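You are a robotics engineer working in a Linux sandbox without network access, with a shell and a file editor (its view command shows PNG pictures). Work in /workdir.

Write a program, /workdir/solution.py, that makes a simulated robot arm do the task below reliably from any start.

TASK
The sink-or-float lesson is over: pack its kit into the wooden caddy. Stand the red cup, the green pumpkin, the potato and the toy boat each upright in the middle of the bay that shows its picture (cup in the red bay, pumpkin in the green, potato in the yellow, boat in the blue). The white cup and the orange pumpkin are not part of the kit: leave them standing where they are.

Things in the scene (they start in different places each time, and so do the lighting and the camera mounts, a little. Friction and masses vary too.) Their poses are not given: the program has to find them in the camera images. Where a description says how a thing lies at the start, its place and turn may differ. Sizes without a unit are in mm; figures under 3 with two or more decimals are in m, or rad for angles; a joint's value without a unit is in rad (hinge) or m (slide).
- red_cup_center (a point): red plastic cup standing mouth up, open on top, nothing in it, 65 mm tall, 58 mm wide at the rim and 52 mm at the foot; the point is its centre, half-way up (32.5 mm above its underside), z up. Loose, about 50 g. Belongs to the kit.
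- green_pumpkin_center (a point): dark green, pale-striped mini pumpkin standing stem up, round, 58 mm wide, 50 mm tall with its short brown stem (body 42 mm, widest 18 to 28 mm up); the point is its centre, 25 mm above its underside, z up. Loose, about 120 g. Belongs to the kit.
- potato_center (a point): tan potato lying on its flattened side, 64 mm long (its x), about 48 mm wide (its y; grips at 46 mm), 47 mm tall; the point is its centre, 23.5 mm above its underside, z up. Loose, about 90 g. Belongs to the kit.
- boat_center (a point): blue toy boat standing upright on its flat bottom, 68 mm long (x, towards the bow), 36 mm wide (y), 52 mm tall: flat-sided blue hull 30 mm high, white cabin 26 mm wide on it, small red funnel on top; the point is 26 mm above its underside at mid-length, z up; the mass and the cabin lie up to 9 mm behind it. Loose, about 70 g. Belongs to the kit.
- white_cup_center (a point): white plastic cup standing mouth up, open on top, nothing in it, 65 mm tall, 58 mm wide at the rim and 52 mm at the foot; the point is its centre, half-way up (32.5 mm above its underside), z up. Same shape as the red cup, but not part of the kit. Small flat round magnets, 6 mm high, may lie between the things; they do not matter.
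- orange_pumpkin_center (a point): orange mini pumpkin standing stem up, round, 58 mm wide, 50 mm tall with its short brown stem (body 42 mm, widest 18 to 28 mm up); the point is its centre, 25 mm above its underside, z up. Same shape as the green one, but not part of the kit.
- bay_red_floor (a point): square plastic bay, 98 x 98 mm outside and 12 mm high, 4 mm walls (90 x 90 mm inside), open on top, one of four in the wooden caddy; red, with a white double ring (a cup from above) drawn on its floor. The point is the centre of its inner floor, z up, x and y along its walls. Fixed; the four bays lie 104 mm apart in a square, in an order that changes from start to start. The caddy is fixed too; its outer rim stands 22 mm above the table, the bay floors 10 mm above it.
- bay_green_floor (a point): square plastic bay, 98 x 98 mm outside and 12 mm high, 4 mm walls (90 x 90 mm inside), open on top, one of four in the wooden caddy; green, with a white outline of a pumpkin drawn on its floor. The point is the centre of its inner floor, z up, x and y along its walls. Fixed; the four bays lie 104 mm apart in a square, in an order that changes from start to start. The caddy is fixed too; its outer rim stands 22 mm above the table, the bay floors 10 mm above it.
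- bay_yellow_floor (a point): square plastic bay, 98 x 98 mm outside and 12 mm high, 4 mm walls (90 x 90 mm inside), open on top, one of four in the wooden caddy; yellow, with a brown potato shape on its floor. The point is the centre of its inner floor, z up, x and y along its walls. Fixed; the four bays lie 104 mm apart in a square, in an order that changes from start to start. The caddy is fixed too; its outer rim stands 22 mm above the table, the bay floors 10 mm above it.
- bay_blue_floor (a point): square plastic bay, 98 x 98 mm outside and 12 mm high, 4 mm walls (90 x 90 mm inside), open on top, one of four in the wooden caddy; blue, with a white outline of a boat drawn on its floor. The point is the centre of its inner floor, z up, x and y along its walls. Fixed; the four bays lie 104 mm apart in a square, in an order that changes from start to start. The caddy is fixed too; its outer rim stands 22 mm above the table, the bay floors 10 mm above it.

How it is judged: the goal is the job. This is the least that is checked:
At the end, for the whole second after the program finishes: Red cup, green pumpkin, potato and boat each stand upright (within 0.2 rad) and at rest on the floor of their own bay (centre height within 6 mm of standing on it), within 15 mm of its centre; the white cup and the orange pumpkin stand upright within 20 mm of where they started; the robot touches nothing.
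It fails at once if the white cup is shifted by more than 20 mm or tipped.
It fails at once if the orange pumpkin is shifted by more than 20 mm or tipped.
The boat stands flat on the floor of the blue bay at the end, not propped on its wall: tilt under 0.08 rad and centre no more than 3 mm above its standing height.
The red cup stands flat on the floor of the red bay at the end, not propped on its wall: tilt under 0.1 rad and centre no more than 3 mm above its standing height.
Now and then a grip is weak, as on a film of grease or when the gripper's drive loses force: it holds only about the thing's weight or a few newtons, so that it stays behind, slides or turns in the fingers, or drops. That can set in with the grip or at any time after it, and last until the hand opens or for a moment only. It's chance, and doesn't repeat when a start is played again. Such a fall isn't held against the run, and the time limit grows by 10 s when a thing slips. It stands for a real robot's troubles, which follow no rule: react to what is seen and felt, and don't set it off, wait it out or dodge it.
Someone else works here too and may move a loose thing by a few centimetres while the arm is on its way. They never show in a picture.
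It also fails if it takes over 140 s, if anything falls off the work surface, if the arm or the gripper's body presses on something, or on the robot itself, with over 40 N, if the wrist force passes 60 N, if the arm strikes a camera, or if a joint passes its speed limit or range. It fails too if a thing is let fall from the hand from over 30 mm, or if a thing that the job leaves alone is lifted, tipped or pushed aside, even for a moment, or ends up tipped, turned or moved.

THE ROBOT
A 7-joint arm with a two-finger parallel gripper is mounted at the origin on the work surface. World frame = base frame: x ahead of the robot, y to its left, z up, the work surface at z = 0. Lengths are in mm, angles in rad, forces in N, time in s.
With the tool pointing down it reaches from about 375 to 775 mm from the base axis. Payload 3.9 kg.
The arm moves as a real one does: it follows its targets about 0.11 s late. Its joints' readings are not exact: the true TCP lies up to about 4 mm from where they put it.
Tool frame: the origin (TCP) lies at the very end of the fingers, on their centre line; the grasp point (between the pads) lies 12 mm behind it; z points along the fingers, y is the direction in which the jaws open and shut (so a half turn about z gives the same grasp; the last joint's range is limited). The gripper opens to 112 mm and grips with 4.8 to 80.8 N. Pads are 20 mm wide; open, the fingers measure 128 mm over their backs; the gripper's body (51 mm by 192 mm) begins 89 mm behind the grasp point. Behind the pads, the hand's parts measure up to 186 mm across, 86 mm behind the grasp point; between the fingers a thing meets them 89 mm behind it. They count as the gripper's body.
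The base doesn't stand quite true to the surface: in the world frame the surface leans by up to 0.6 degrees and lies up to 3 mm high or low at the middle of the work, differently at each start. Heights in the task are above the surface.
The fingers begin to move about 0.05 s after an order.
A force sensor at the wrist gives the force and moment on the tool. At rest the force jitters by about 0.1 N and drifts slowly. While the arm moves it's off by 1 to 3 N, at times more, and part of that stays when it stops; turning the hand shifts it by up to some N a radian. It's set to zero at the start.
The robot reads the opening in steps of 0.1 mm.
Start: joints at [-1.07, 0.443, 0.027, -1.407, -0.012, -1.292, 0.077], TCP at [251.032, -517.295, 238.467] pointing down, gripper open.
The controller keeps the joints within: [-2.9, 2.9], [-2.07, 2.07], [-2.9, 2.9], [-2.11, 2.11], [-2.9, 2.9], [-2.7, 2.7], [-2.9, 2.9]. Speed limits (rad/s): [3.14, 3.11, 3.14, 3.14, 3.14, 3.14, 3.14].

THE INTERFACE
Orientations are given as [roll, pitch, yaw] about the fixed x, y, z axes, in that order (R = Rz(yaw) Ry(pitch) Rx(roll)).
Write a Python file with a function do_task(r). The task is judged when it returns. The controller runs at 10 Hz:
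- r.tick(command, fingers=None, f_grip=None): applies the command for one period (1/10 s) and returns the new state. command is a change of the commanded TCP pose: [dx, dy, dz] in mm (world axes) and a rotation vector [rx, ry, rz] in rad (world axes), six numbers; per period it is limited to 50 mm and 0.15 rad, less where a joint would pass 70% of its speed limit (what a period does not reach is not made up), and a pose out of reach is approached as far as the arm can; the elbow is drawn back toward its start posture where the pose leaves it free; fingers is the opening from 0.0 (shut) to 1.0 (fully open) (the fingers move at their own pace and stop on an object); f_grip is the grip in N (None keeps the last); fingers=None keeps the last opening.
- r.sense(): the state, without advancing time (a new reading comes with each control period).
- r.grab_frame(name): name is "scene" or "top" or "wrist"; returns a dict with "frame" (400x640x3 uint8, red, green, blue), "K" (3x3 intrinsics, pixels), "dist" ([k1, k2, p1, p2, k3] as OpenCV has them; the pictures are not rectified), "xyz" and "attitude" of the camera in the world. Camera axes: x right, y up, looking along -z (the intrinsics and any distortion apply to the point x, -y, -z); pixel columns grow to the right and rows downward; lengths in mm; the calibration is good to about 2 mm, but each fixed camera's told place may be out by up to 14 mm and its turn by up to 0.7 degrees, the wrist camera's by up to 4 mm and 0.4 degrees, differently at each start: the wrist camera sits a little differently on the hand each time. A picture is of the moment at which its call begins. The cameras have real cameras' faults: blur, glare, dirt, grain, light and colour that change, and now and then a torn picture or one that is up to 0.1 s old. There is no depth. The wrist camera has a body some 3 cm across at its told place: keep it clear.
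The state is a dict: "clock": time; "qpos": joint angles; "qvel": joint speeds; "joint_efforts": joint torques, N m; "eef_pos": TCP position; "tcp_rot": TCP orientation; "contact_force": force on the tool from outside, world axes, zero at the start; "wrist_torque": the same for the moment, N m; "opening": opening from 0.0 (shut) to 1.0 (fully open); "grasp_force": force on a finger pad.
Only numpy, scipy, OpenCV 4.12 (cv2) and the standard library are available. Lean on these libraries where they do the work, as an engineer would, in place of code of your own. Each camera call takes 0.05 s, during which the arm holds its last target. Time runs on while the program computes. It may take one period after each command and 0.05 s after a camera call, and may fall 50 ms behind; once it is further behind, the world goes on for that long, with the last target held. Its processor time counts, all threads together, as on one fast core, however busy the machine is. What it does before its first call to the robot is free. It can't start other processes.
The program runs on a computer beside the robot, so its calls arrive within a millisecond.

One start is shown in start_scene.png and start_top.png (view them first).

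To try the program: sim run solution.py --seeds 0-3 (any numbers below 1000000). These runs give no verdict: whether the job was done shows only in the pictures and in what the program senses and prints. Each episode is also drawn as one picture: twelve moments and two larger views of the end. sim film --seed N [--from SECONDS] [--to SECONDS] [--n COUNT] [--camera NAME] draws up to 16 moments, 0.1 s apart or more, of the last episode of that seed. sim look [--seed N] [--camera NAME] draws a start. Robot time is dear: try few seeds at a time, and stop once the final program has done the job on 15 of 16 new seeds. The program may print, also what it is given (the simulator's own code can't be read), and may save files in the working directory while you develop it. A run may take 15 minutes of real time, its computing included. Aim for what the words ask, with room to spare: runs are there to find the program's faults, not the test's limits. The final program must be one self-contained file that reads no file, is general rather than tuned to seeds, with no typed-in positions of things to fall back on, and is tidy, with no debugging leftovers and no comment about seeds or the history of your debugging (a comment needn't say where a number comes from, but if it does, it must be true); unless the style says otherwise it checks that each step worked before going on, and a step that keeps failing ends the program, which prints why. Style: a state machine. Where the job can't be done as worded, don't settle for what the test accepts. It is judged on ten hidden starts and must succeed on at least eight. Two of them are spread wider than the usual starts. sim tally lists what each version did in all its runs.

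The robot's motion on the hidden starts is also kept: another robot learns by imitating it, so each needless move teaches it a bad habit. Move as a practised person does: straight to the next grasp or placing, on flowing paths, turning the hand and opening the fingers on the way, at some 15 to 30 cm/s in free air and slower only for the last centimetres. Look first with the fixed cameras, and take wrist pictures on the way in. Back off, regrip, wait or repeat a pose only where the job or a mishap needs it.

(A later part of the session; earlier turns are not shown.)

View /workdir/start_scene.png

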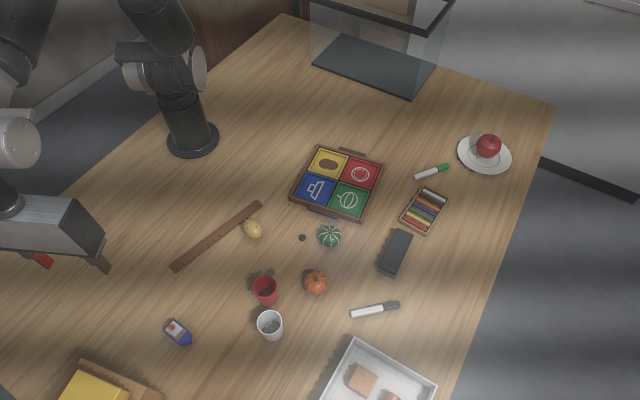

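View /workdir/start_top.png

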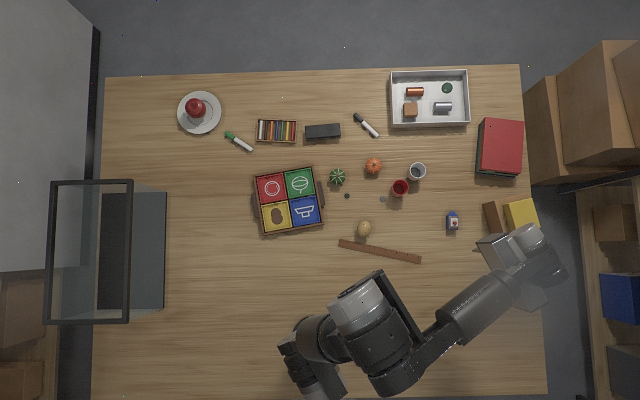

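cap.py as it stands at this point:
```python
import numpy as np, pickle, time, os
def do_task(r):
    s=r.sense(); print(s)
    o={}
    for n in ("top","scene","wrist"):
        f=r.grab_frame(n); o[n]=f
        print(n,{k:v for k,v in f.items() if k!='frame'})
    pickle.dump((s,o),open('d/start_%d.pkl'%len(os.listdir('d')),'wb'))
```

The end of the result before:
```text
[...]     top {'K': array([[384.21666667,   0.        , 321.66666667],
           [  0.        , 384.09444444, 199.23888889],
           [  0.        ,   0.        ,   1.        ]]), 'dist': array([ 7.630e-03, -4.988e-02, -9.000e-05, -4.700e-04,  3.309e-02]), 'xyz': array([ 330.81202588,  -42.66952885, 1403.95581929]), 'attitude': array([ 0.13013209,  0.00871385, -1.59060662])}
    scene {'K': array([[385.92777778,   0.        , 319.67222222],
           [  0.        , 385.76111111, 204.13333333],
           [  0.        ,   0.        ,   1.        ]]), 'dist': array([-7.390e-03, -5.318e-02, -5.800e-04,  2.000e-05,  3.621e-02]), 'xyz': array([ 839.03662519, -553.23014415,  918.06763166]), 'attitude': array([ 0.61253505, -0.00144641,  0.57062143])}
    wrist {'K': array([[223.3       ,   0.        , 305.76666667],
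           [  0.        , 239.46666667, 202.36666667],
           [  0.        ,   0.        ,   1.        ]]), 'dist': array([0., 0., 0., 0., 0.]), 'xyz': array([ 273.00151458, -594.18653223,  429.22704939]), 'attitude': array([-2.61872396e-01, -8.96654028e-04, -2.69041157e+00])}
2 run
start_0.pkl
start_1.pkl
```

```bash
cd /workdir; python3 -c "
import cv2,numpy as np
im=[cv2.imread('pics/look_%d.png'%i) for i in range(1,9)]
print([i.shape for i in im])
im=[cv2.resize(i,(640,400)) for i in im]
cv2.imwrite('m.png',np.vstack([np.hstack(im[i:i+2]) for i in range(0,8,2)]))"
```

View /workdir/m.png

```text
[(400, 640, 3), (400, 640, 3), (400, 640, 3), (400, 640, 3), (400, 640, 3), (400, 640, 3), (400, 640, 3), (400, 640, 3)]
```

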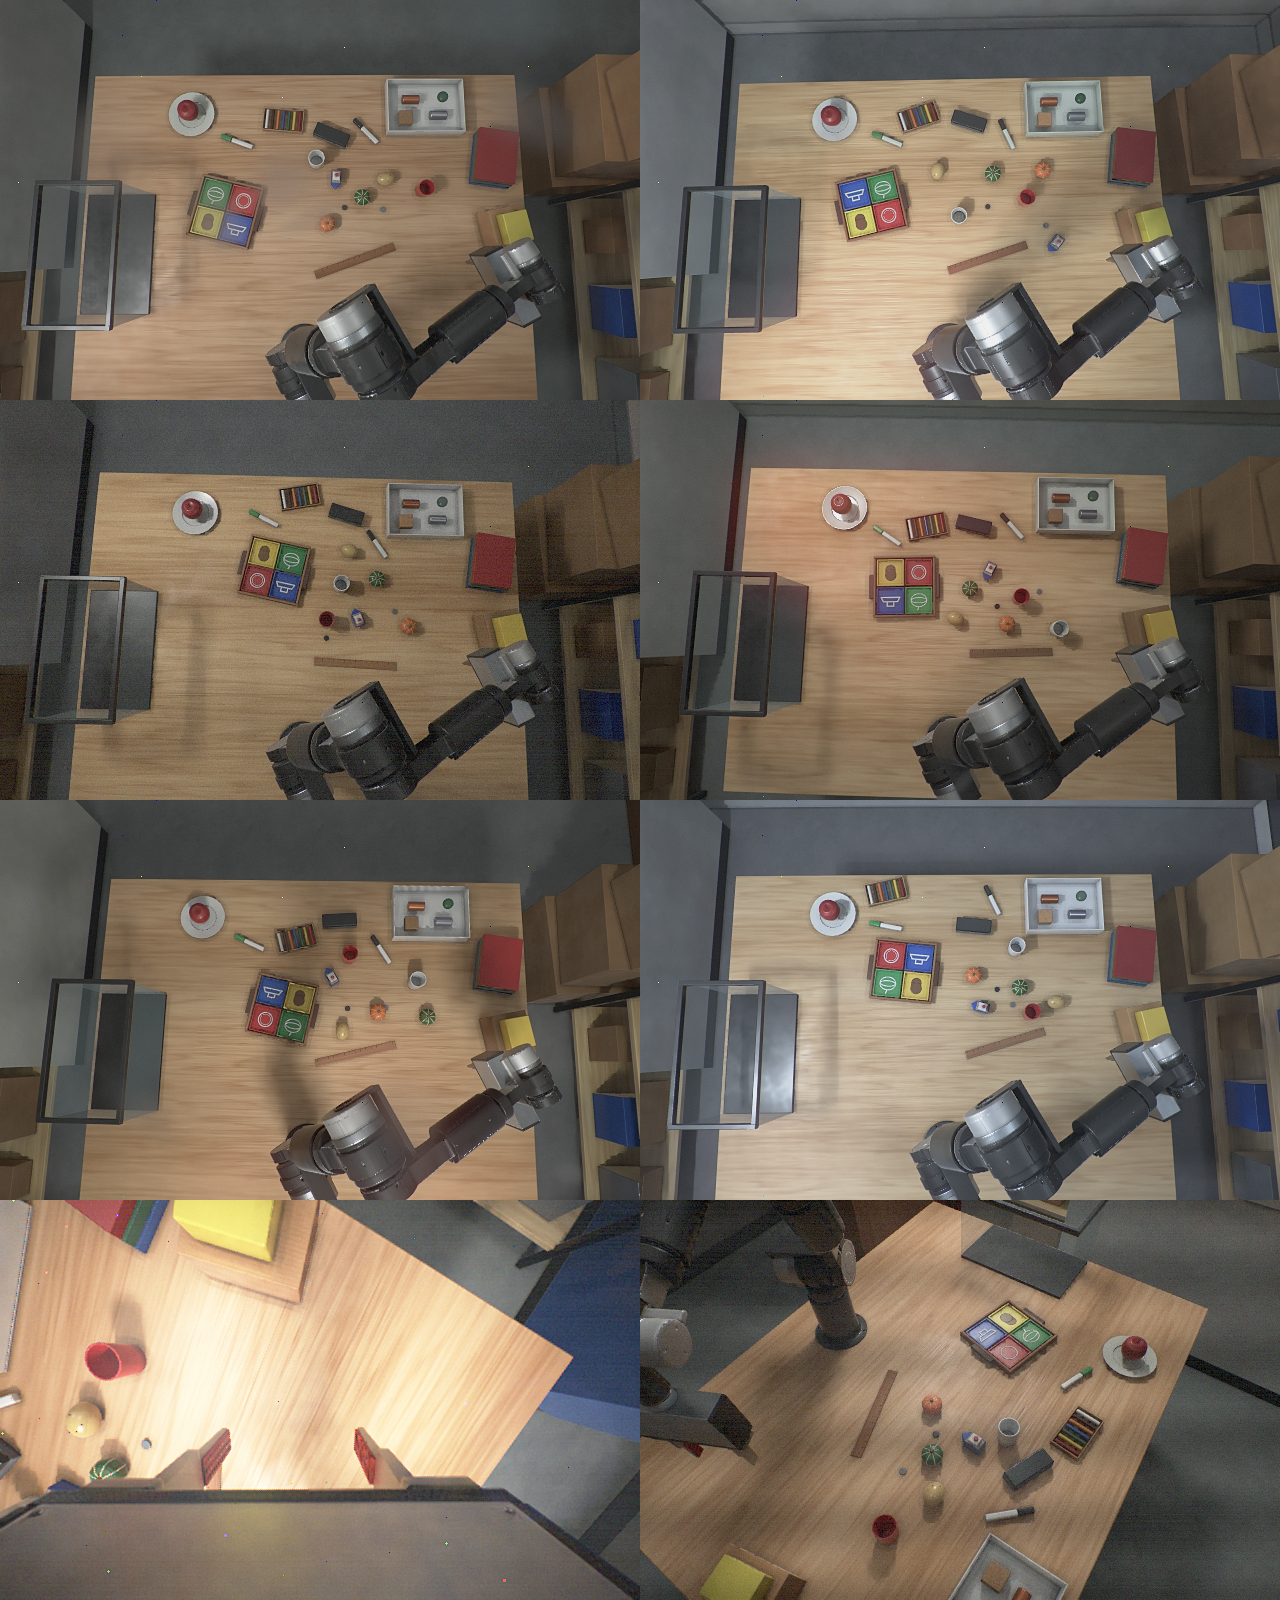

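```bash
cd /workdir; sim run cap.py --seeds 2-11 | grep -c ran; ls d
cat > util.py <<'E'
import numpy as np, cv2, pickle
from scipy.spatial.transform import Rotation as Rot
def proj(f,P):
    R=Rot.from_euler('xyz',f['attitude']).as_matrix()@np.diag([1,-1,-1.])
    p=(np.asarray(P,float).reshape(-1,3)-f['xyz'])@R
    return cv2.projectPoints(p,np.zeros(3),np.zeros(3),f['K'],f['dist'])[0].reshape(-1,2)
def ortho(f,z=20,x0=300,x1=800,y0=-450,y1=400,s=1.3):
    X,Y=np.meshgrid(np.arange(x1,x0,-s),np.arange(y1,y0,-s),indexing='ij')
    uv=proj(f,np.stack([X,Y,X*0+z],-1)).reshape(X.shape+(2,)).astype(np.float32)
    return cv2.remap(f['frame'],uv,None,cv2.INTER_CUBIC)
E
python3 -c "
from util import *
for k in range(3):
  rows=[]
  for i in range(4*k,4*k+4):
    s,o=pickle.load(open('d/start_%d.pkl'%i,'rb'))
    rows.append(np.hstack([ortho(o['top']),ortho(o['scene'])]))
  cv2.imwrite('m%d.png'%k,np.vstack(rows)[...,::-1])
"
```

View /workdir/m0.png

View /workdir/m1.png

View /workdir/m2.png

```text
10
start_0.pkl
start_1.pkl
start_10.pkl
start_11.pkl
start_2.pkl
start_3.pkl
start_4.pkl
start_5.pkl
start_6.pkl
start_7.pkl
start_8.pkl
start_9.pkl
```

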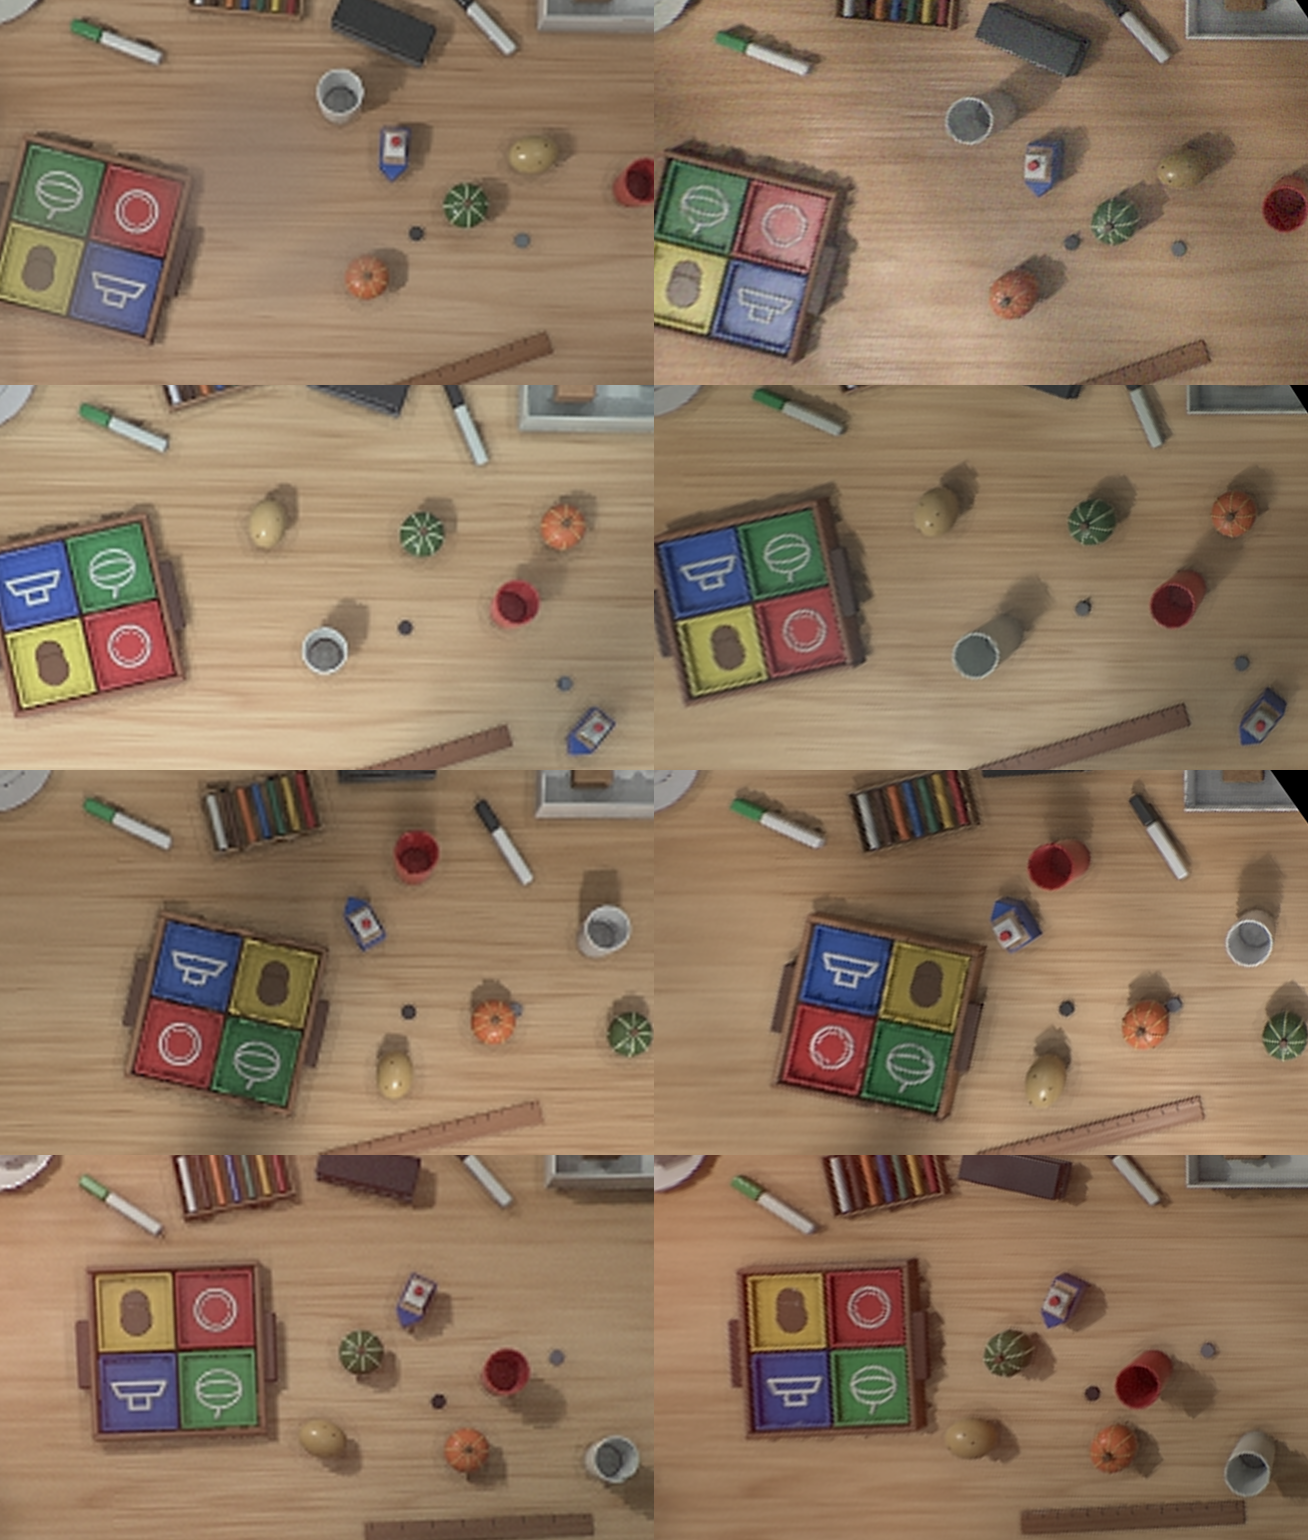

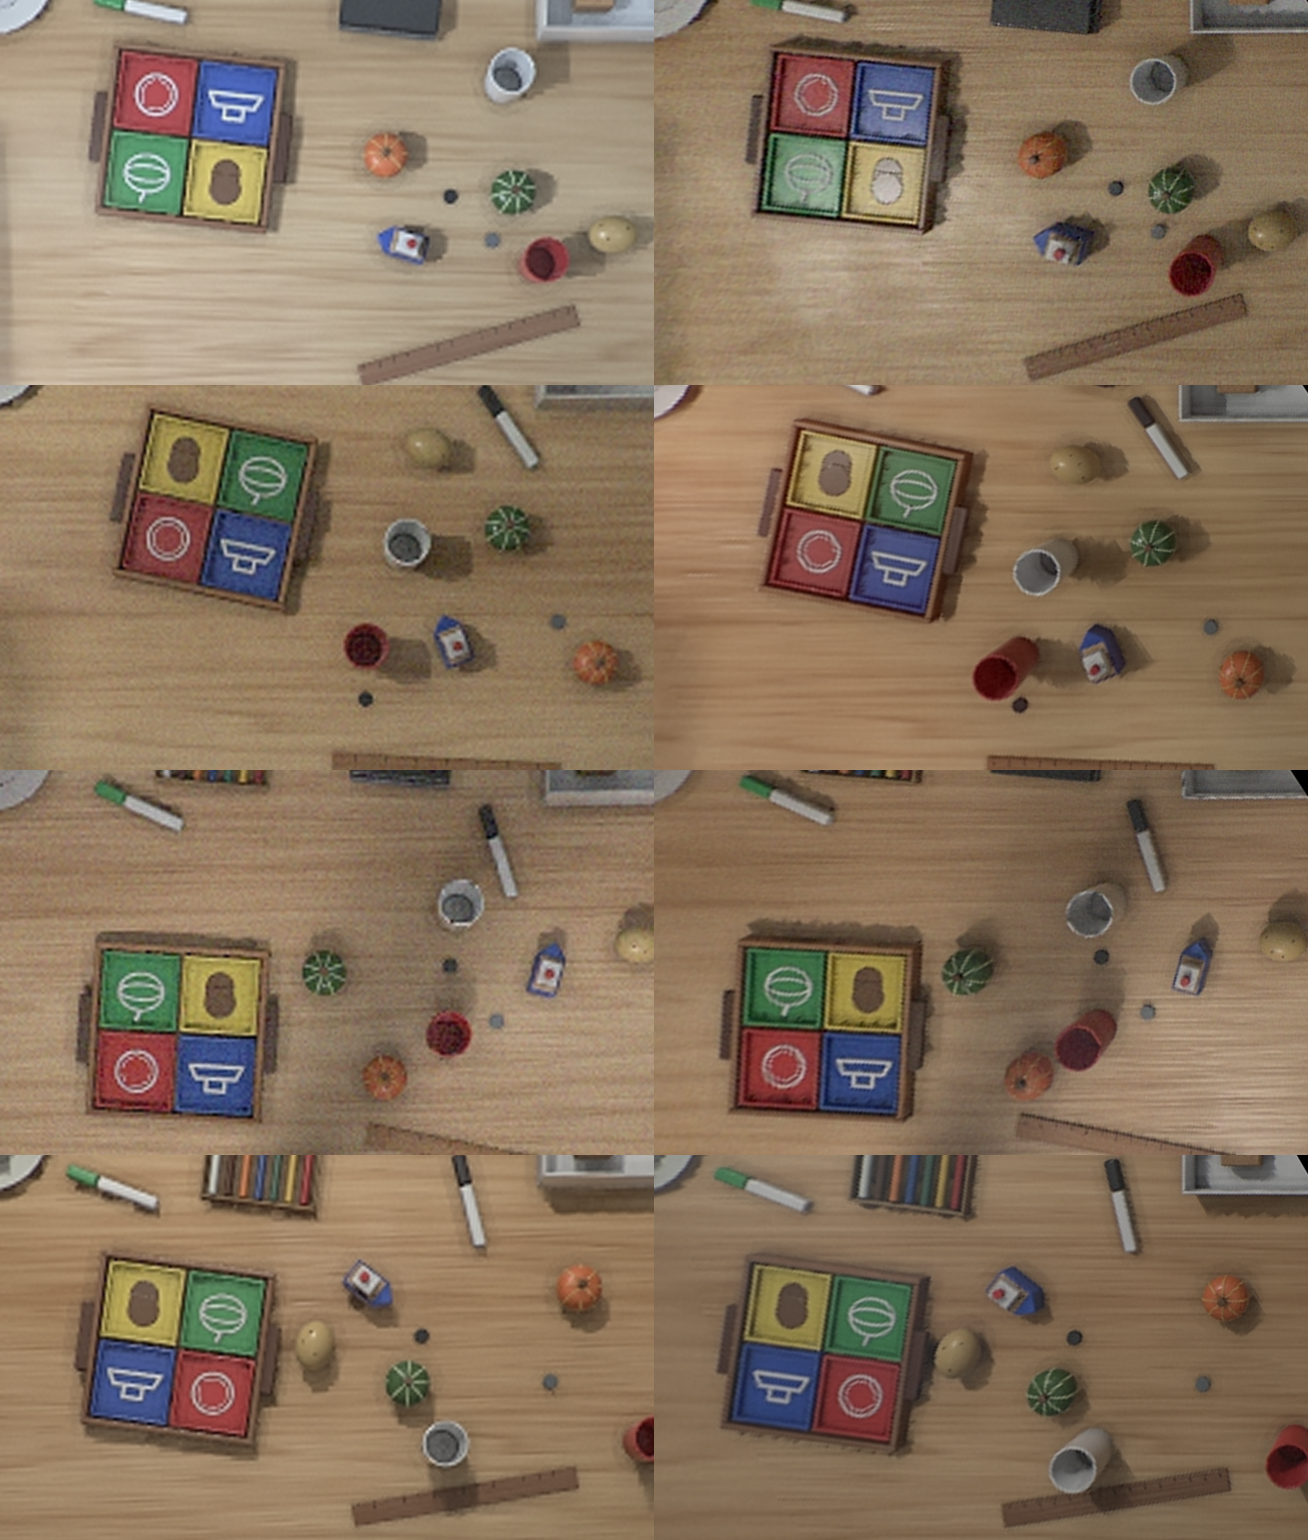

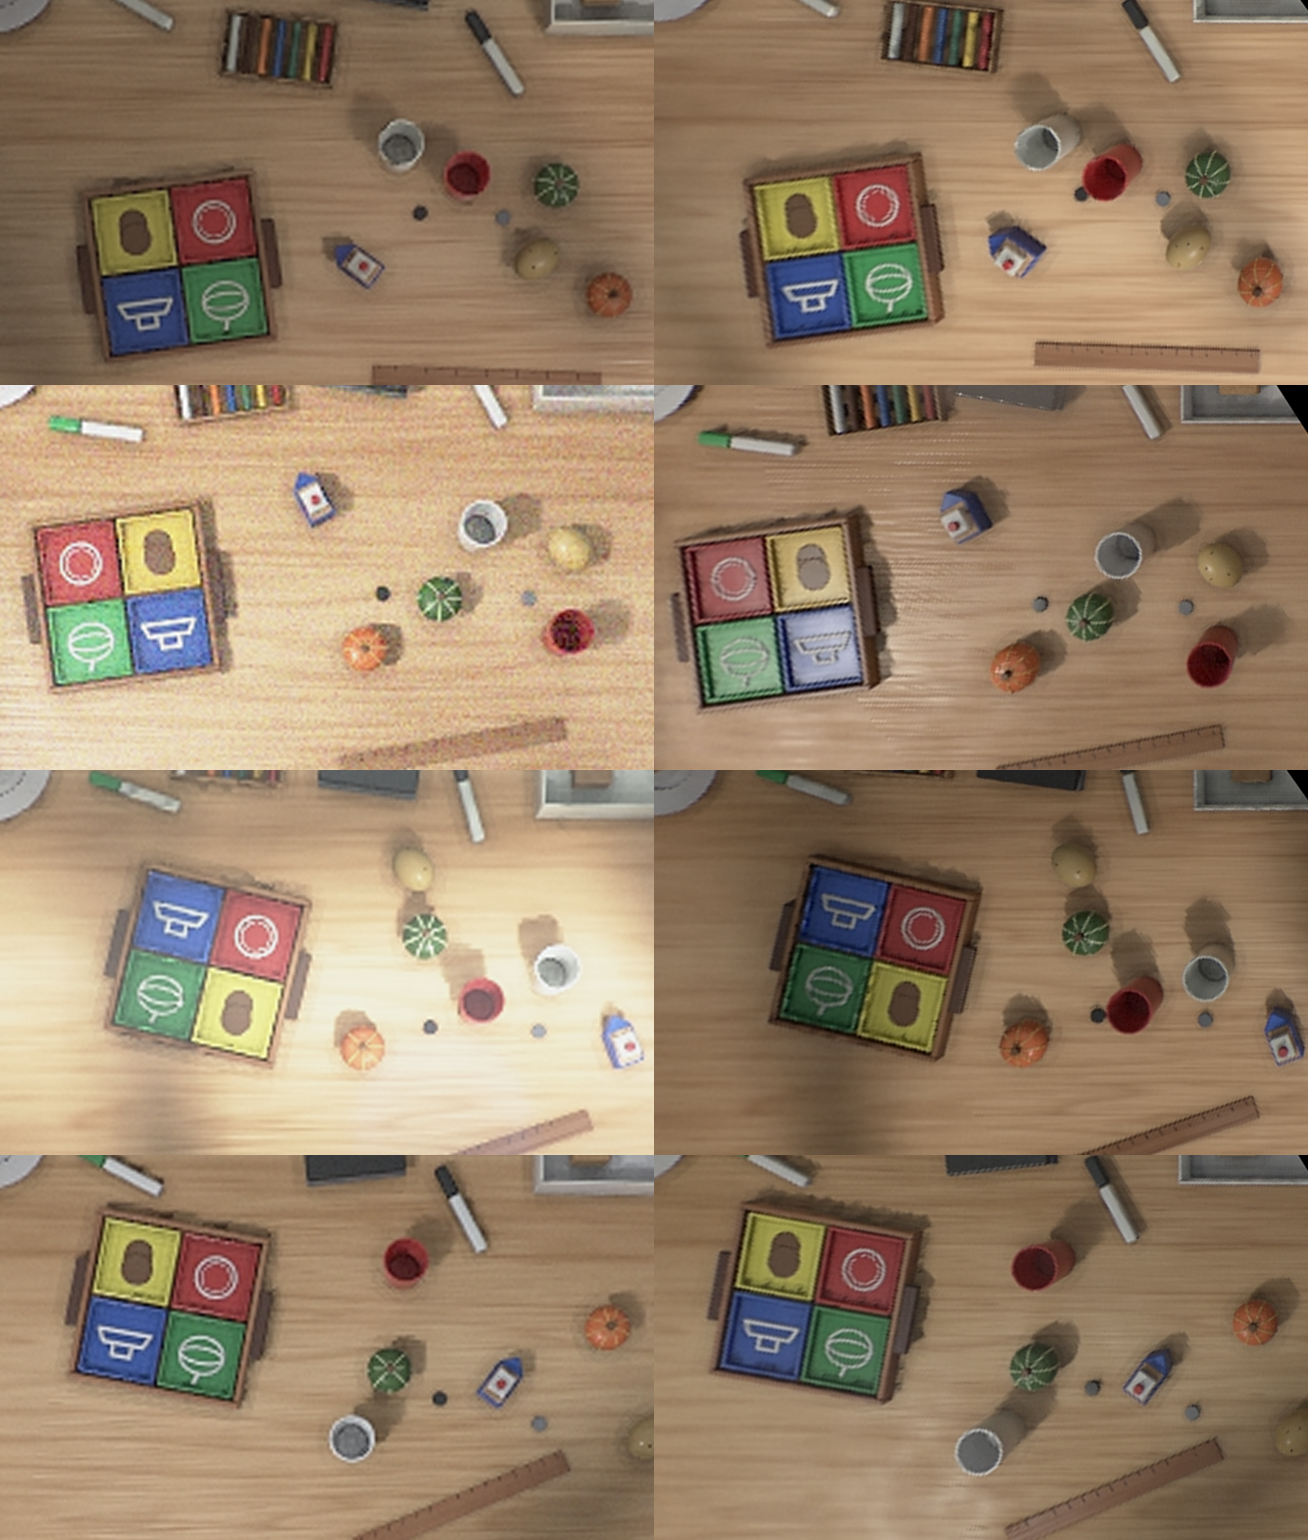

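```bash
cd /workdir; cat > t1.py <<'E'
from util import *
rows=[]
for i in [0,1,3,4,5,8,9,10]:
    s,o=pickle.load(open('d/start_%d.pkl'%i,'rb'))
    row=[]
    for c in ('top','scene'):
        im=ortho(o[c],z=25,x0=300,x1=820,y0=-540,y1=460,s=3)
        bg=cv2.medianBlur(im,71)
        L=np.log(cv2.GaussianBlur(im.astype(np.float32),(0,0),1)+8)-np.log(cv2.GaussianBlur(bg.astype(np.float32),(0,0),5)+8)
        y=L[...,1]-.5*(L[...,0]+L[...,2]); 
        y2=L[...,1]-.6*L[...,0]-.4*L[...,2]
        w=L[...,0]-L[...,2]
        row+= [np.clip(128+y2*1000,0,255),np.clip(128+w*250,0,255)]
    rows.append(np.hstack(row))
cv2.imwrite('m.png',np.vstack(rows).astype(np.uint8))
E
python3 t1.py
```

View /workdir/m.png

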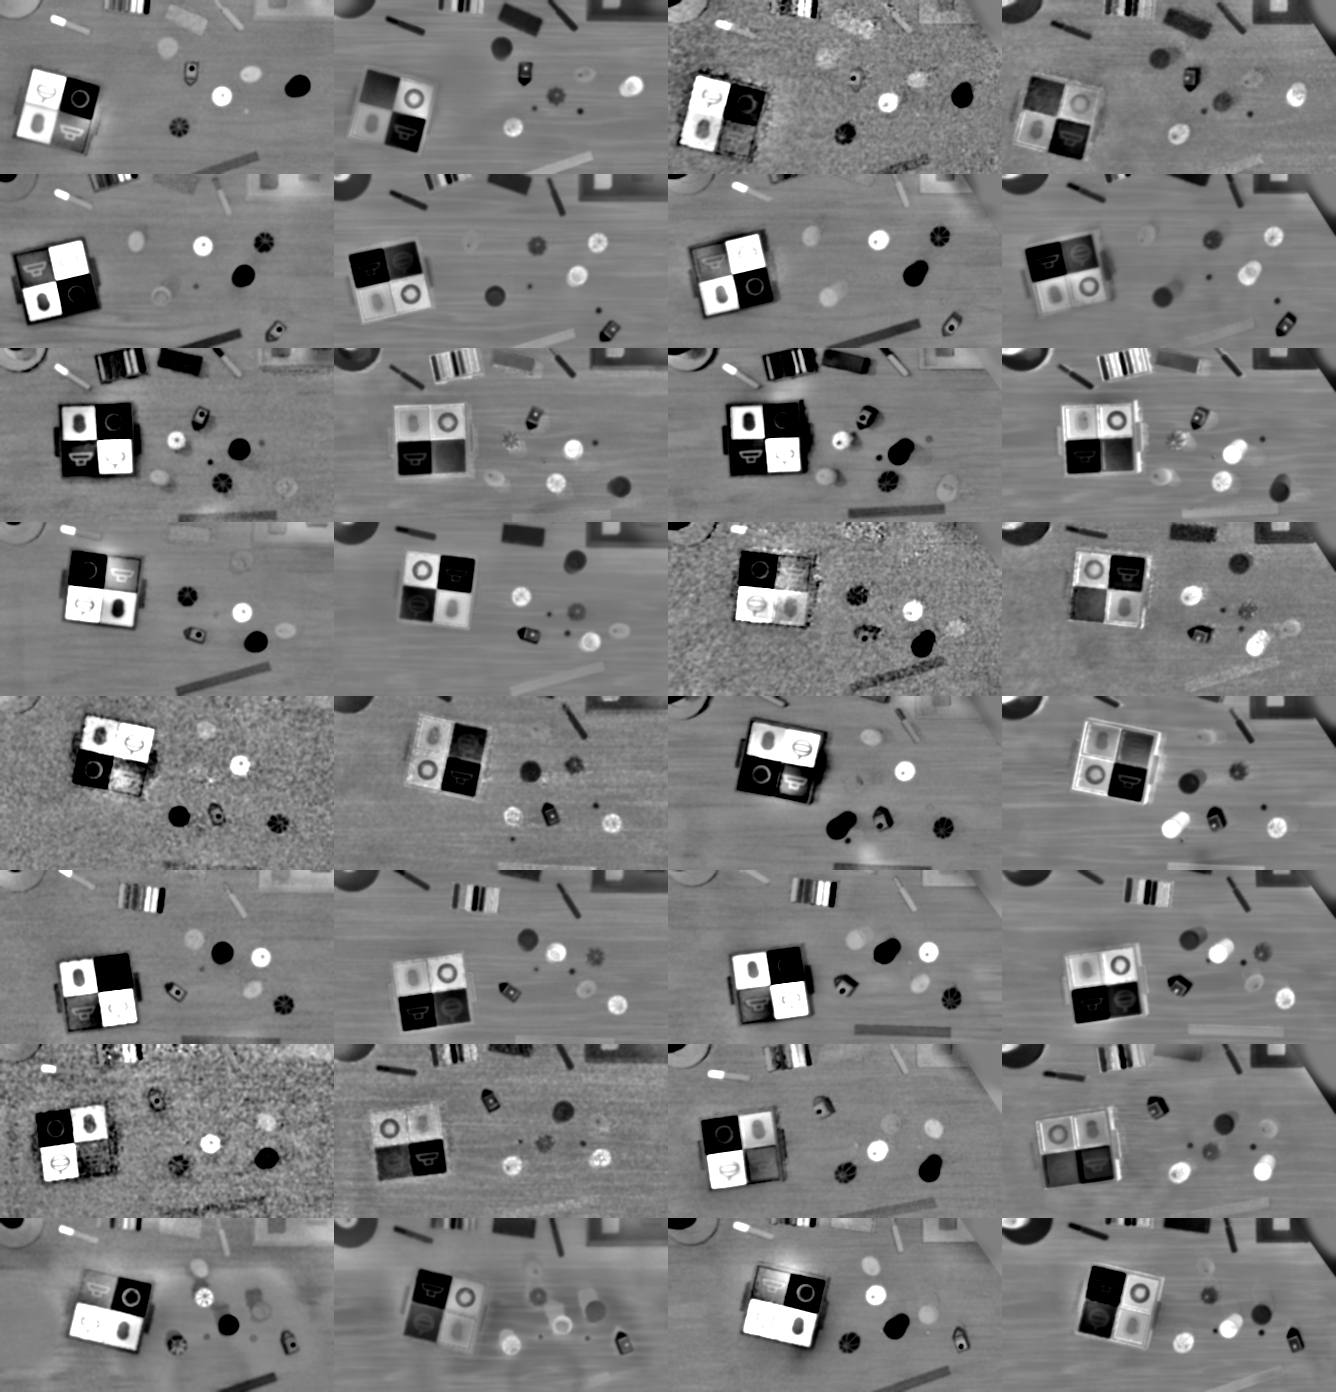

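```bash
cd /workdir; cat > fx.py <<'E'
from util import *
import itertools
CELL=3.0
XS=np.arange(240,860,CELL); YS=np.arange(-600,540,CELL)
GRID=np.stack(np.meshgrid(XS,YS,indexing='ij'),-1)
def plan_view(f,z,shift=(0,0)):
    P=np.dstack([GRID[::4,::4]*0,GRID[::4,::4,0]*0]) 
    uv=proj(f,np.dstack([GRID+shift,np.full(GRID.shape[:2],z)])).reshape(GRID.shape).astype(np.float32)
    return cv2.remap(f['frame'],uv,None,cv2.INTER_LINEAR,borderMode=cv2.BORDER_REPLICATE)
def feats(im):
    sm=cv2.resize(im,None,fx=.25,fy=.25,interpolation=cv2.INTER_AREA)
    L=np.log(cv2.GaussianBlur(im.astype(np.float32),(0,0),.8)+8)
    F=np.dstack([L[...,0]-L[...,1],L[...,1]-L[...,2],L.mean(-1)])
    q=np.clip(F[::2,::2]*[200,200,40]+[80,80,0],0,255).astype(np.uint8)
    bg=(cv2.medianBlur(q,55).astype(np.float32)-[80,80,0])/[200,200,40]
    return (F-cv2.resize(cv2.GaussianBlur(bg,(0,0),4),im.shape[1::-1])).astype(np.float32)
if __name__=='__main__':
  import matplotlib; matplotlib.use('Agg')
E
python3 -c "import matplotlib" ; cat > t2.py <<'E'
exec(open('fx.py').read().split("if __name__")[0])
# hand-labelled in top ortho (1.3mm/px): red, green, potato, boat, white, orange
lab={0:[(640,184),(465,204),(532,154),(395,152),(340,95),(367,276)],
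1:[(515,218),(421,149),(266,138),(590,346),(324,266),(563,141)],
3:[(506,217),(361,197),(322,283),(416,143),(612,305),(466,295)],
4:[(545,260),(513,191),(611,235),(404,244),(510,75),(385,154)],
5:[(366,261),(508,143),(427,61),(453,258),(407,158),(595,277)],
6:[(448,264),(324,202),(638,174),(546,200),(460,134),(384,307)],
8:[(467,175),(556,185),(536,258),(360,265),(401,145),(608,294)],
9:[(570,246),(440,213),(570,163),(314,115),(483,138),(365,262)],
10:[(481,230),(425,166),(413,100),(622,272),(556,198),(362,278)]}
np.set_printoptions(precision=2,suppress=True,linewidth=200)
for i,l in lab.items():
    s,o=pickle.load(open('d/start_%d.pkl'%i,'rb'))
    F=feats(plan_view(o['top'],20))
    out=[]
    for u,v in l:
        p=np.array([800-v*1.3,400-u*1.3]); m=np.linalg.norm(GRID-p,axis=-1)<21
        out.append(F[m].mean(0))
    print(i,*out)
E
python3 t2.py
```

```text
0 [ 0.61 -0.21 -0.91] [-0.29  0.05 -0.28] [-0.05  0.1   0.05] [-0.09 -0.23  0.01] [-0.17 -0.17 -0.17] [ 0.19  0.08 -0.14]
1 [ 0.58 -0.24 -0.74] [-0.26  0.02 -0.31] [-0.03  0.07  0.  ] [-0.06 -0.2  -0.17] [-0.13 -0.18 -0.32] [ 0.25  0.08 -0.11]
3 [ 0.76 -0.23 -1.01] [-0.13  0.06 -0.35] [ 0.01  0.1  -0.08] [-0.02 -0.19 -0.09] [-0.15 -0.19 -0.33] [ 0.26  0.11 -0.19]
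4 [ 0.53 -0.22 -0.88] [-0.25  0.04 -0.31] [ 0.    0.1  -0.02] [-0.06 -0.22 -0.03] [-0.13 -0.21 -0.27] [ 0.27  0.1  -0.14]
5 [ 0.53 -0.25 -1.08] [-0.29  0.02 -0.33] [-0.03  0.07  0.03] [-0.08 -0.25 -0.01] [-0.18 -0.22 -0.34] [ 0.22  0.06 -0.18]
6 [ 0.53 -0.23 -0.8 ] [-0.29  0.06 -0.3 ] [-0.02  0.1   0.04] [-0.06 -0.22 -0.02] [-0.16 -0.19 -0.17] [ 0.25  0.13 -0.24]
8 [ 0.69 -0.21 -0.98] [-0.25  0.04 -0.45] [-0.02  0.1  -0.16] [-0.05 -0.17 -0.09] [-0.16 -0.14 -0.25] [ 0.25  0.12 -0.46]
9 [ 0.58 -0.22 -1.  ] [-0.28  0.06 -0.32] [-0.06  0.1   0.06] [-0.06 -0.22 -0.  ] [-0.15 -0.2  -0.21] [ 0.21  0.12 -0.17]
10 [ 0.26 -0.15 -0.55] [-0.16  0.01 -0.17] [-0.01  0.08  0.04] [-0.02 -0.18 -0.  ] [-0.08 -0.12 -0.17] [ 0.13  0.11 -0.09]
Traceback (most recent call last):
  File "<string>", line 1, in <module>
    import matplotlib
ModuleNotFoundError: No module named 'matplotlib'
```

```bash
cd /workdir; cat >> fx.py <<'E'
E
python3 - <<'E'
s=open('/workdir/fx.py').read().split("if __name__")[0]
s+='''
def ramp(x,lo,hi): return np.clip((x-lo)/(hi-lo),0,1)
def classes(F):
    a,b,l=cv2.split(F)
    c={}
    c['red']=ramp(a-b,.25,.5)*ramp(b,.04,-.04)
    c['green']=ramp(-a,.08,.2)*ramp(b-.35*a,-.06,.04)*ramp(b+a,.15,0)
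    c['blue']=ramp(-b,.3,.5)*ramp(-a,.05,.2)
    c['yellow']=ramp(b,.15,.35)*ramp(a,.12,.02)*ramp(a+b,0,.15)
    c['tan']=ramp(b-a,.03,.11)*ramp(a,-.18,-.1)*ramp(b,.0,.05)*ramp(b,.35,.25)
    c['orange']=ramp(a+b,.12,.25)*ramp(b,-.04,.03)*ramp(a,.05,.12)
    c['white']=ramp(-a-b,.1,.22)*ramp(-b,.03,.1)*(1-c['blue'])*ramp(l,-1.0,-.7)
    c['any']=ramp(np.hypot(a,b),.09,.18)
    return c
def disc(r0,r1):
    n=int(r1/CELL)+1; d=np.hypot(*np.mgrid[-n:n+1,-n:n+1])*CELL
    k=((d>=r0)&(d<=r1)).astype(np.float32); return k/k.sum()
def at(m,p):
    q=((np.asarray(p)-GRID[0,0])/CELL).astype(np.float32).reshape(1,-1,2)
    return cv2.remap(m,q[...,::-1].copy(),None,cv2.INTER_LINEAR).reshape(np.shape(p)[:-1])
BAYS=('green','red','yellow','blue')
def find_caddy(c):
    m={k:cv2.filter2D(c[k],-1,disc(20,48)) for k in BAYS}
    g=m['green'].copy(); best=(-1,)
    th=np.arange(0,2*np.pi,.04); u=np.stack([np.cos(th),np.sin(th)],-1); v=u[:,::-1]*[-1,1]
    for _ in range(3):
        p=GRID[np.unravel_index(g.argmax(),g.shape)]
        g[np.linalg.norm(GRID-p,axis=-1)<70]=0
        pos=np.stack([p+0*u,p+104*u,p+104*(u+v),p+104*v])
        val={k:at(m[k],pos) for k in BAYS}
        for perm in itertools.permutations(BAYS[1:]):
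            order=('green',)+perm
            sc=sum(np.sqrt(val[k][i]) for i,k in enumerate(order))/4
            j=sc.argmax()
            if sc[j]>best[0]: best=(sc[j],pos[:,j].mean(0),th[j],order)
    return best
TH={'cup':'red','pumpkin':'green','boat':'blue','opump':'orange','wcup':'white','potato':'tan'}
def detect(o):
    C=[classes(feats(plan_view(o[n],22))) for n in ('top','scene')]
    cad=[find_caddy(c) for c in C]
    sh=cad[1][1]-cad[0][1]
    C[1]=classes(feats(plan_view(o['scene'],22,sh)))
    c={k:.6*C[0][k]+.4*C[1][k] for k in C[0]}
    _,cc,th,order=cad[0]
    loc=(GRID-cc)@np.array([[np.cos(th),-np.sin(th)],[np.sin(th),np.cos(th)]])
    free=np.abs(loc).max(-1)>122
    ring=cv2.filter2D(c['any']*free,-1,disc(42,58))
    rad=np.linalg.norm(GRID,axis=-1); res={}
    for n,k in TH.items():
        s=cv2.filter2D(c[k]*free,-1,disc(0,29))*(1-ramp(ring,.15,.6))*(rad>330)*(rad<830)
        p=GRID[np.unravel_index(s.argmax(),s.shape)]
        d=np.linalg.norm(GRID-p,axis=-1)
        res[n]=(p,s.max(),s[d>60].max()); free&=d>38
    return cad,res,c
'''
open('/workdir/fx.py','w').write(s)
E
cat > t3.py <<'E'
from fx import *
np.set_printoptions(precision=2,suppress=True,linewidth=200)
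for i in range(12):
    s,o=pickle.load(open('d/start_%d.pkl'%i,'rb'))
    cad,res,c=detect(o)
    print(i,'%.2f %.2f'%(cad[0][0],cad[1][0]),cad[0][1],cad[1][1]-cad[0][1],cad[0][3]==cad[1][3],*['%s %s %.2f/%.2f'%(n,*v) for n,v in res.items()])
E
python3 t3.py
```

```text
/workdir/fx.py:49: RuntimeWarning: invalid value encountered in sqrt
  sc=sum(np.sqrt(val[k][i]) for i,k in enumerate(order))/4
Traceback (most recent call last):
  File "/workdir/t3.py", line 5, in <module>
    cad,res,c=detect(o)
              ~~~~~~^^^
  File "/workdir/fx.py", line 57, in detect
    sh=cad[1][1]-cad[0][1]
       ~~~~~~^^^
IndexError: tuple index out of range
```

```bash
cd /workdir; sed -i 's/np.sqrt(val\[k\]\[i\])/np.sqrt(np.abs(val[k][i]))/' fx.py; python3 t3.py
```

```text
0 0.73 0.63 [489.84 290.7 ] [-19.26  19.72] True cup [ 564. -438.] 0.88/0.12 pumpkin [ 534. -207.] 0.82/0.37 boat [ 594. -120.] 0.13/0.05 opump [435. -81.] 0.66/0.15 wcup [672. -39.] 0.91/0.84 potato [ 600. -294.] 0.76/0.18
1 0.95 0.93 [498.55 296.83] [ 18. -27.] True cup [ 513. -267.] 0.84/0.16 pumpkin [ 606. -147.] 0.88/0.35 boat [ 342. -354.] 0.13/0.05 opump [ 615. -330.] 0.91/0.14 wcup [795. -96.] 0.88/0.82 potato [618.  57.] 0.53/0.13
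2 0.91 0.95 [488.99 109.95] [-15.   0.] True cup [ 690. -138.] 0.87/0.19 pumpkin [ 459. -420.] 0.76/0.36 boat [624. -69.] 0.19/0.13 opump [ 474. -240.] 0.87/0.18 wcup [ 588. -378.] 0.95/0.61 potato [ 405. -111.] 0.75/0.26
3 0.81 0.88 [545.68 172.99] [5.2  1.05] True cup [ 516. -255.] 0.82/0.34 pumpkin [543. -60.] 0.34/0.26 boat [ 585. -138.] 0.03/0.00 opump [ 417. -204.] 0.96/0.22 wcup [ 402. -390.] 0.80/0.40 potato [429. -12.] 0.52/0.15
4 0.94 0.73 [619.5  153.71] [-4.4  -8.33] True cup [ 462. -309.] 0.83/0.10 pumpkin [ 552. -264.] 0.84/0.32 boat [ 495. -117.] 0.14/0.03 opump [600. -99.] 0.93/0.07 wcup [ 699. -255.] 0.88/0.86 potato [ 501. -396.] 0.67/0.11
5 0.91 0.80 [641.59 126.08] [-20.37   1.26] True cup [459. -75.] 0.82/0.19 pumpkin [ 615. -258.] 0.84/0.01 boat [ 477. -177.] 0.17/0.01 opump [ 441. -372.] 0.84/0.07 wcup [ 591. -126.] 0.85/0.44 potato [ 720. -156.] 0.64/0.12
6 0.94 0.95 [459.89 174.13] [ 4.01 11.16] True cup [ 456. -183.] 0.84/0.14 pumpkin [534. -21.] 0.88/0.37 boat [ 549. -309.] 0.12/0.05 opump [399. -99.] 0.83/0.15 wcup [813. -90.] 0.85/0.81 potato [ 576. -429.] 0.78/0.23
7 0.92 0.92 [549.93 173.5 ] [-3.7  10.84] True cup [ 429. -447.] 0.88/0.20 pumpkin [ 501. -129.] 0.91/0.34 boat [627. -90.] 0.26/0.09 opump [ 624. -351.] 0.88/0.12 wcup [ 423. -177.] 0.92/0.45 potato [552.  -6.] 0.62/0.25
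8 0.94 0.95 [453.4  165.85] [24. -9.] True cup [ 573. -207.] 0.75/0.22 pumpkin [ 558. -321.] 0.79/0.19 boat [459. -57.] 0.14/0.11 opump [ 417. -387.] 0.89/0.26 wcup [ 609. -120.] 0.76/0.73 potato [ 462. -294.] 0.71/0.27
9 0.89 0.63 [523.19 243.04] [-23.59   7.79] True cup [ 477. -339.] 0.83/0.13 pumpkin [ 522. -171.] 0.91/0.35 boat [663. -12.] 0.15/0.10 opump [456. -75.] 0.92/0.23 wcup [ 612. -222.] 0.90/0.84 potato [ 588. -342.] 0.86/0.23
10 0.83 0.95 [545.63 135.42] [ 12. -18.] True cup [ 498. -222.] 0.56/0.14 pumpkin [ 579. -147.] 0.65/0.33 boat [ 453. -405.] 0.12/0.05 opump [438. -69.] 0.78/0.06 wcup [801. -45.] 0.80/0.75 potato [ 666. -132.] 0.62/0.16
11 0.94 0.94 [601.42 184.44] [9. 9.] True cup [ 660. -126.] 0.83/0.10 pumpkin [ 519. -105.] 0.89/0.24 boat [ 510. -264.] 0.16/0.01 opump [ 576. -390.] 0.93/0.00 wcup [792. -27.] 0.90/0.87 potato [ 432. -444.] 0.75/0.04
```

```bash
cd /workdir; cat > t4.py <<'E'
from fx import *
rows=[]
for i in [0,2,3,8,9,10]:
    s,o=pickle.load(open('d/start_%d.pkl'%i,'rb'))
    F=feats(plan_view(o['top'],22)); c=classes(F)
    rows.append(np.hstack([x[::-1,::-1][:,60:] for x in (np.clip(-F[...,1]*1.6,0,1),c['blue'],c['white'],c['any'],np.clip(F[...,2]*.5+.6,0,1))]))
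cv2.imwrite('m.png',np.vstack(rows)*255)
E
python3 t4.py
```

View /workdir/m.png

```text
[ WARN:0@0.370] global loadsave.cpp:1063 imwrite_ Unsupported depth image for selected encoder is fallbacked to CV_8U.
```

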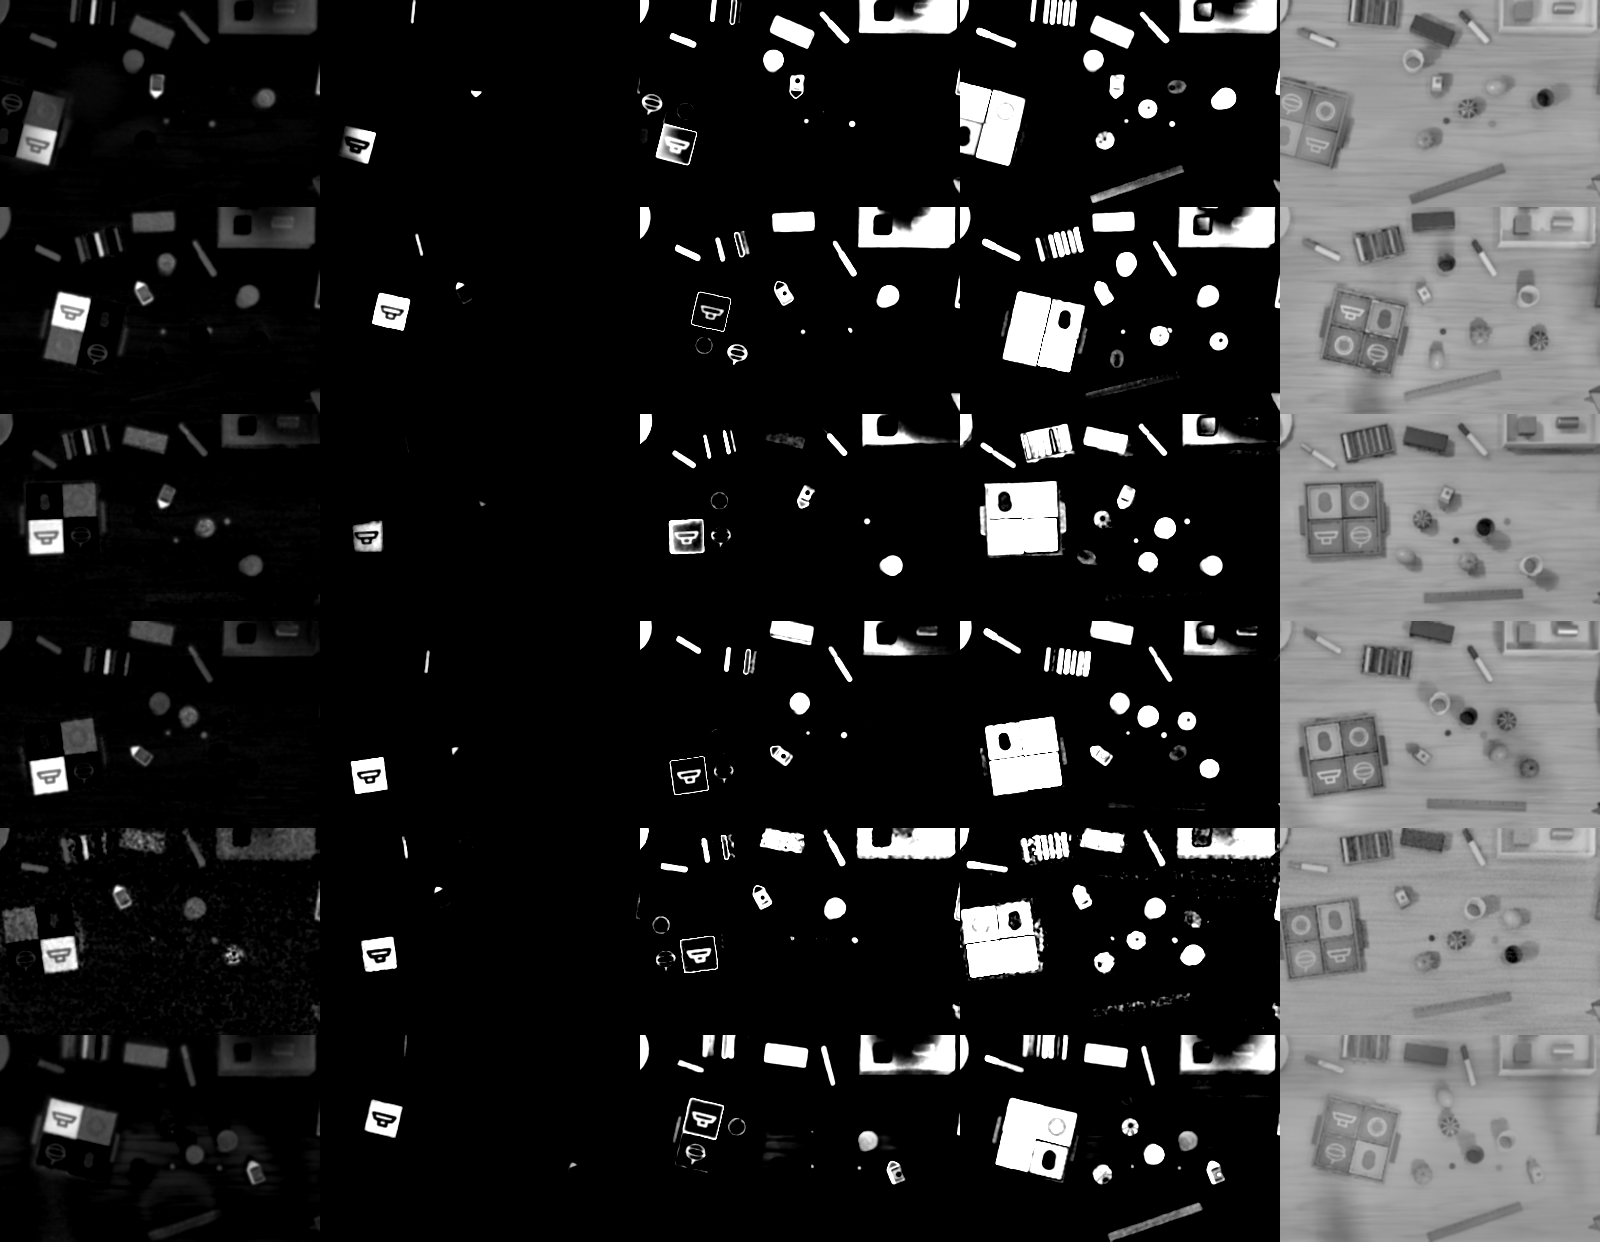

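```bash
cd /workdir; mkdir -p sv; cat > survey.py <<'E'
import sys,os; sys.path.insert(0,'/workdir')
exec(open('util.py').read()); exec(open('fx.py').read().replace('from util import *',''))
def do_task(r):
    o={n:r.grab_frame(n) for n in ('top','scene','wrist')}
    cad,res,c=detect(o); s=r.sense(); log=[]
    cur=np.r_[s['eef_pos'],s['tcp_rot'][2]]
    def go(g,n,fing=None,pic=True):
        a=cur.copy()
        for i in range(1,n+1):
            t=i/n; p=a+(np.array(g)-a)*(3*t*t-2*t**3); d=p-cur; cur[:]=p
            s=r.tick([*d[:3],0,0,d[3]],fingers=fing)
            log.append((s,cur.copy(),r.grab_frame('wrist') if pic and i%2==0 else None))
    ext=[]
    for n in sorted(('cup','pumpkin','boat','potato'),key=lambda n:res[n][0][1]):
        p=res[n][0]; yaw=np.clip(cur[3]+.6,-2,1)
        go([*p,140,yaw],14,.75); go([*p,85,yaw],6); ext.append(r.grab_frame('scene'))
    go([*cad[0][1],140,0],14,0.); go([*cad[0][1],85,0],6,1.);go([*cad[0][1],85,0],4,1.)
    pickle.dump((o,res,cad,log,ext),open('sv/%d.pkl'%int(o['top']['xyz'][0]*100),'wb'))
    print(int(o['top']['xyz'][0]*100))
E
sim run survey.py --seeds 0-3
```

```text
seed 0: ran (14.81 s, 0.16 s of it while the program computed)
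  peaks (forces smoothed over 0.04 s; joint_speed as a share of its limit): {'wrist_N': 3.14, 'joint_speed': 0.55}
  printed:
    34682
seed 1: ran (14.79 s, 0.14 s of it while the program computed)
  peaks (forces smoothed over 0.04 s; joint_speed as a share of its limit): {'wrist_N': 1.96, 'joint_speed': 0.44}
  printed:
    33081
seed 2: ran (14.78 s, 0.13 s of it while the program computed)
  peaks (forces smoothed over 0.04 s; joint_speed as a share of its limit): {'wrist_N': 3.33, 'joint_speed': 0.42}; upsets: ['red_cup was moved 19 mm at 3.9 s']
  printed:
    33514
seed 3: ran (14.77 s, 0.12 s of it while the program computed)
  peaks (forces smoothed over 0.04 s; joint_speed as a share of its limit): {'wrist_N': 2.79, 'joint_speed': 0.41}; upsets: ['red_cup was moved 25 mm at 1.1 s']
  printed:
    33569
seed 0 drawn, picture: /workdir/pics/film_16_0.png
seed 1 drawn, picture: /workdir/pics/film_16_1.png
seed 2 drawn, picture: /workdir/pics/film_16_2.png
seed 3 drawn, picture: /workdir/pics/film_16_3.png
4 run
```

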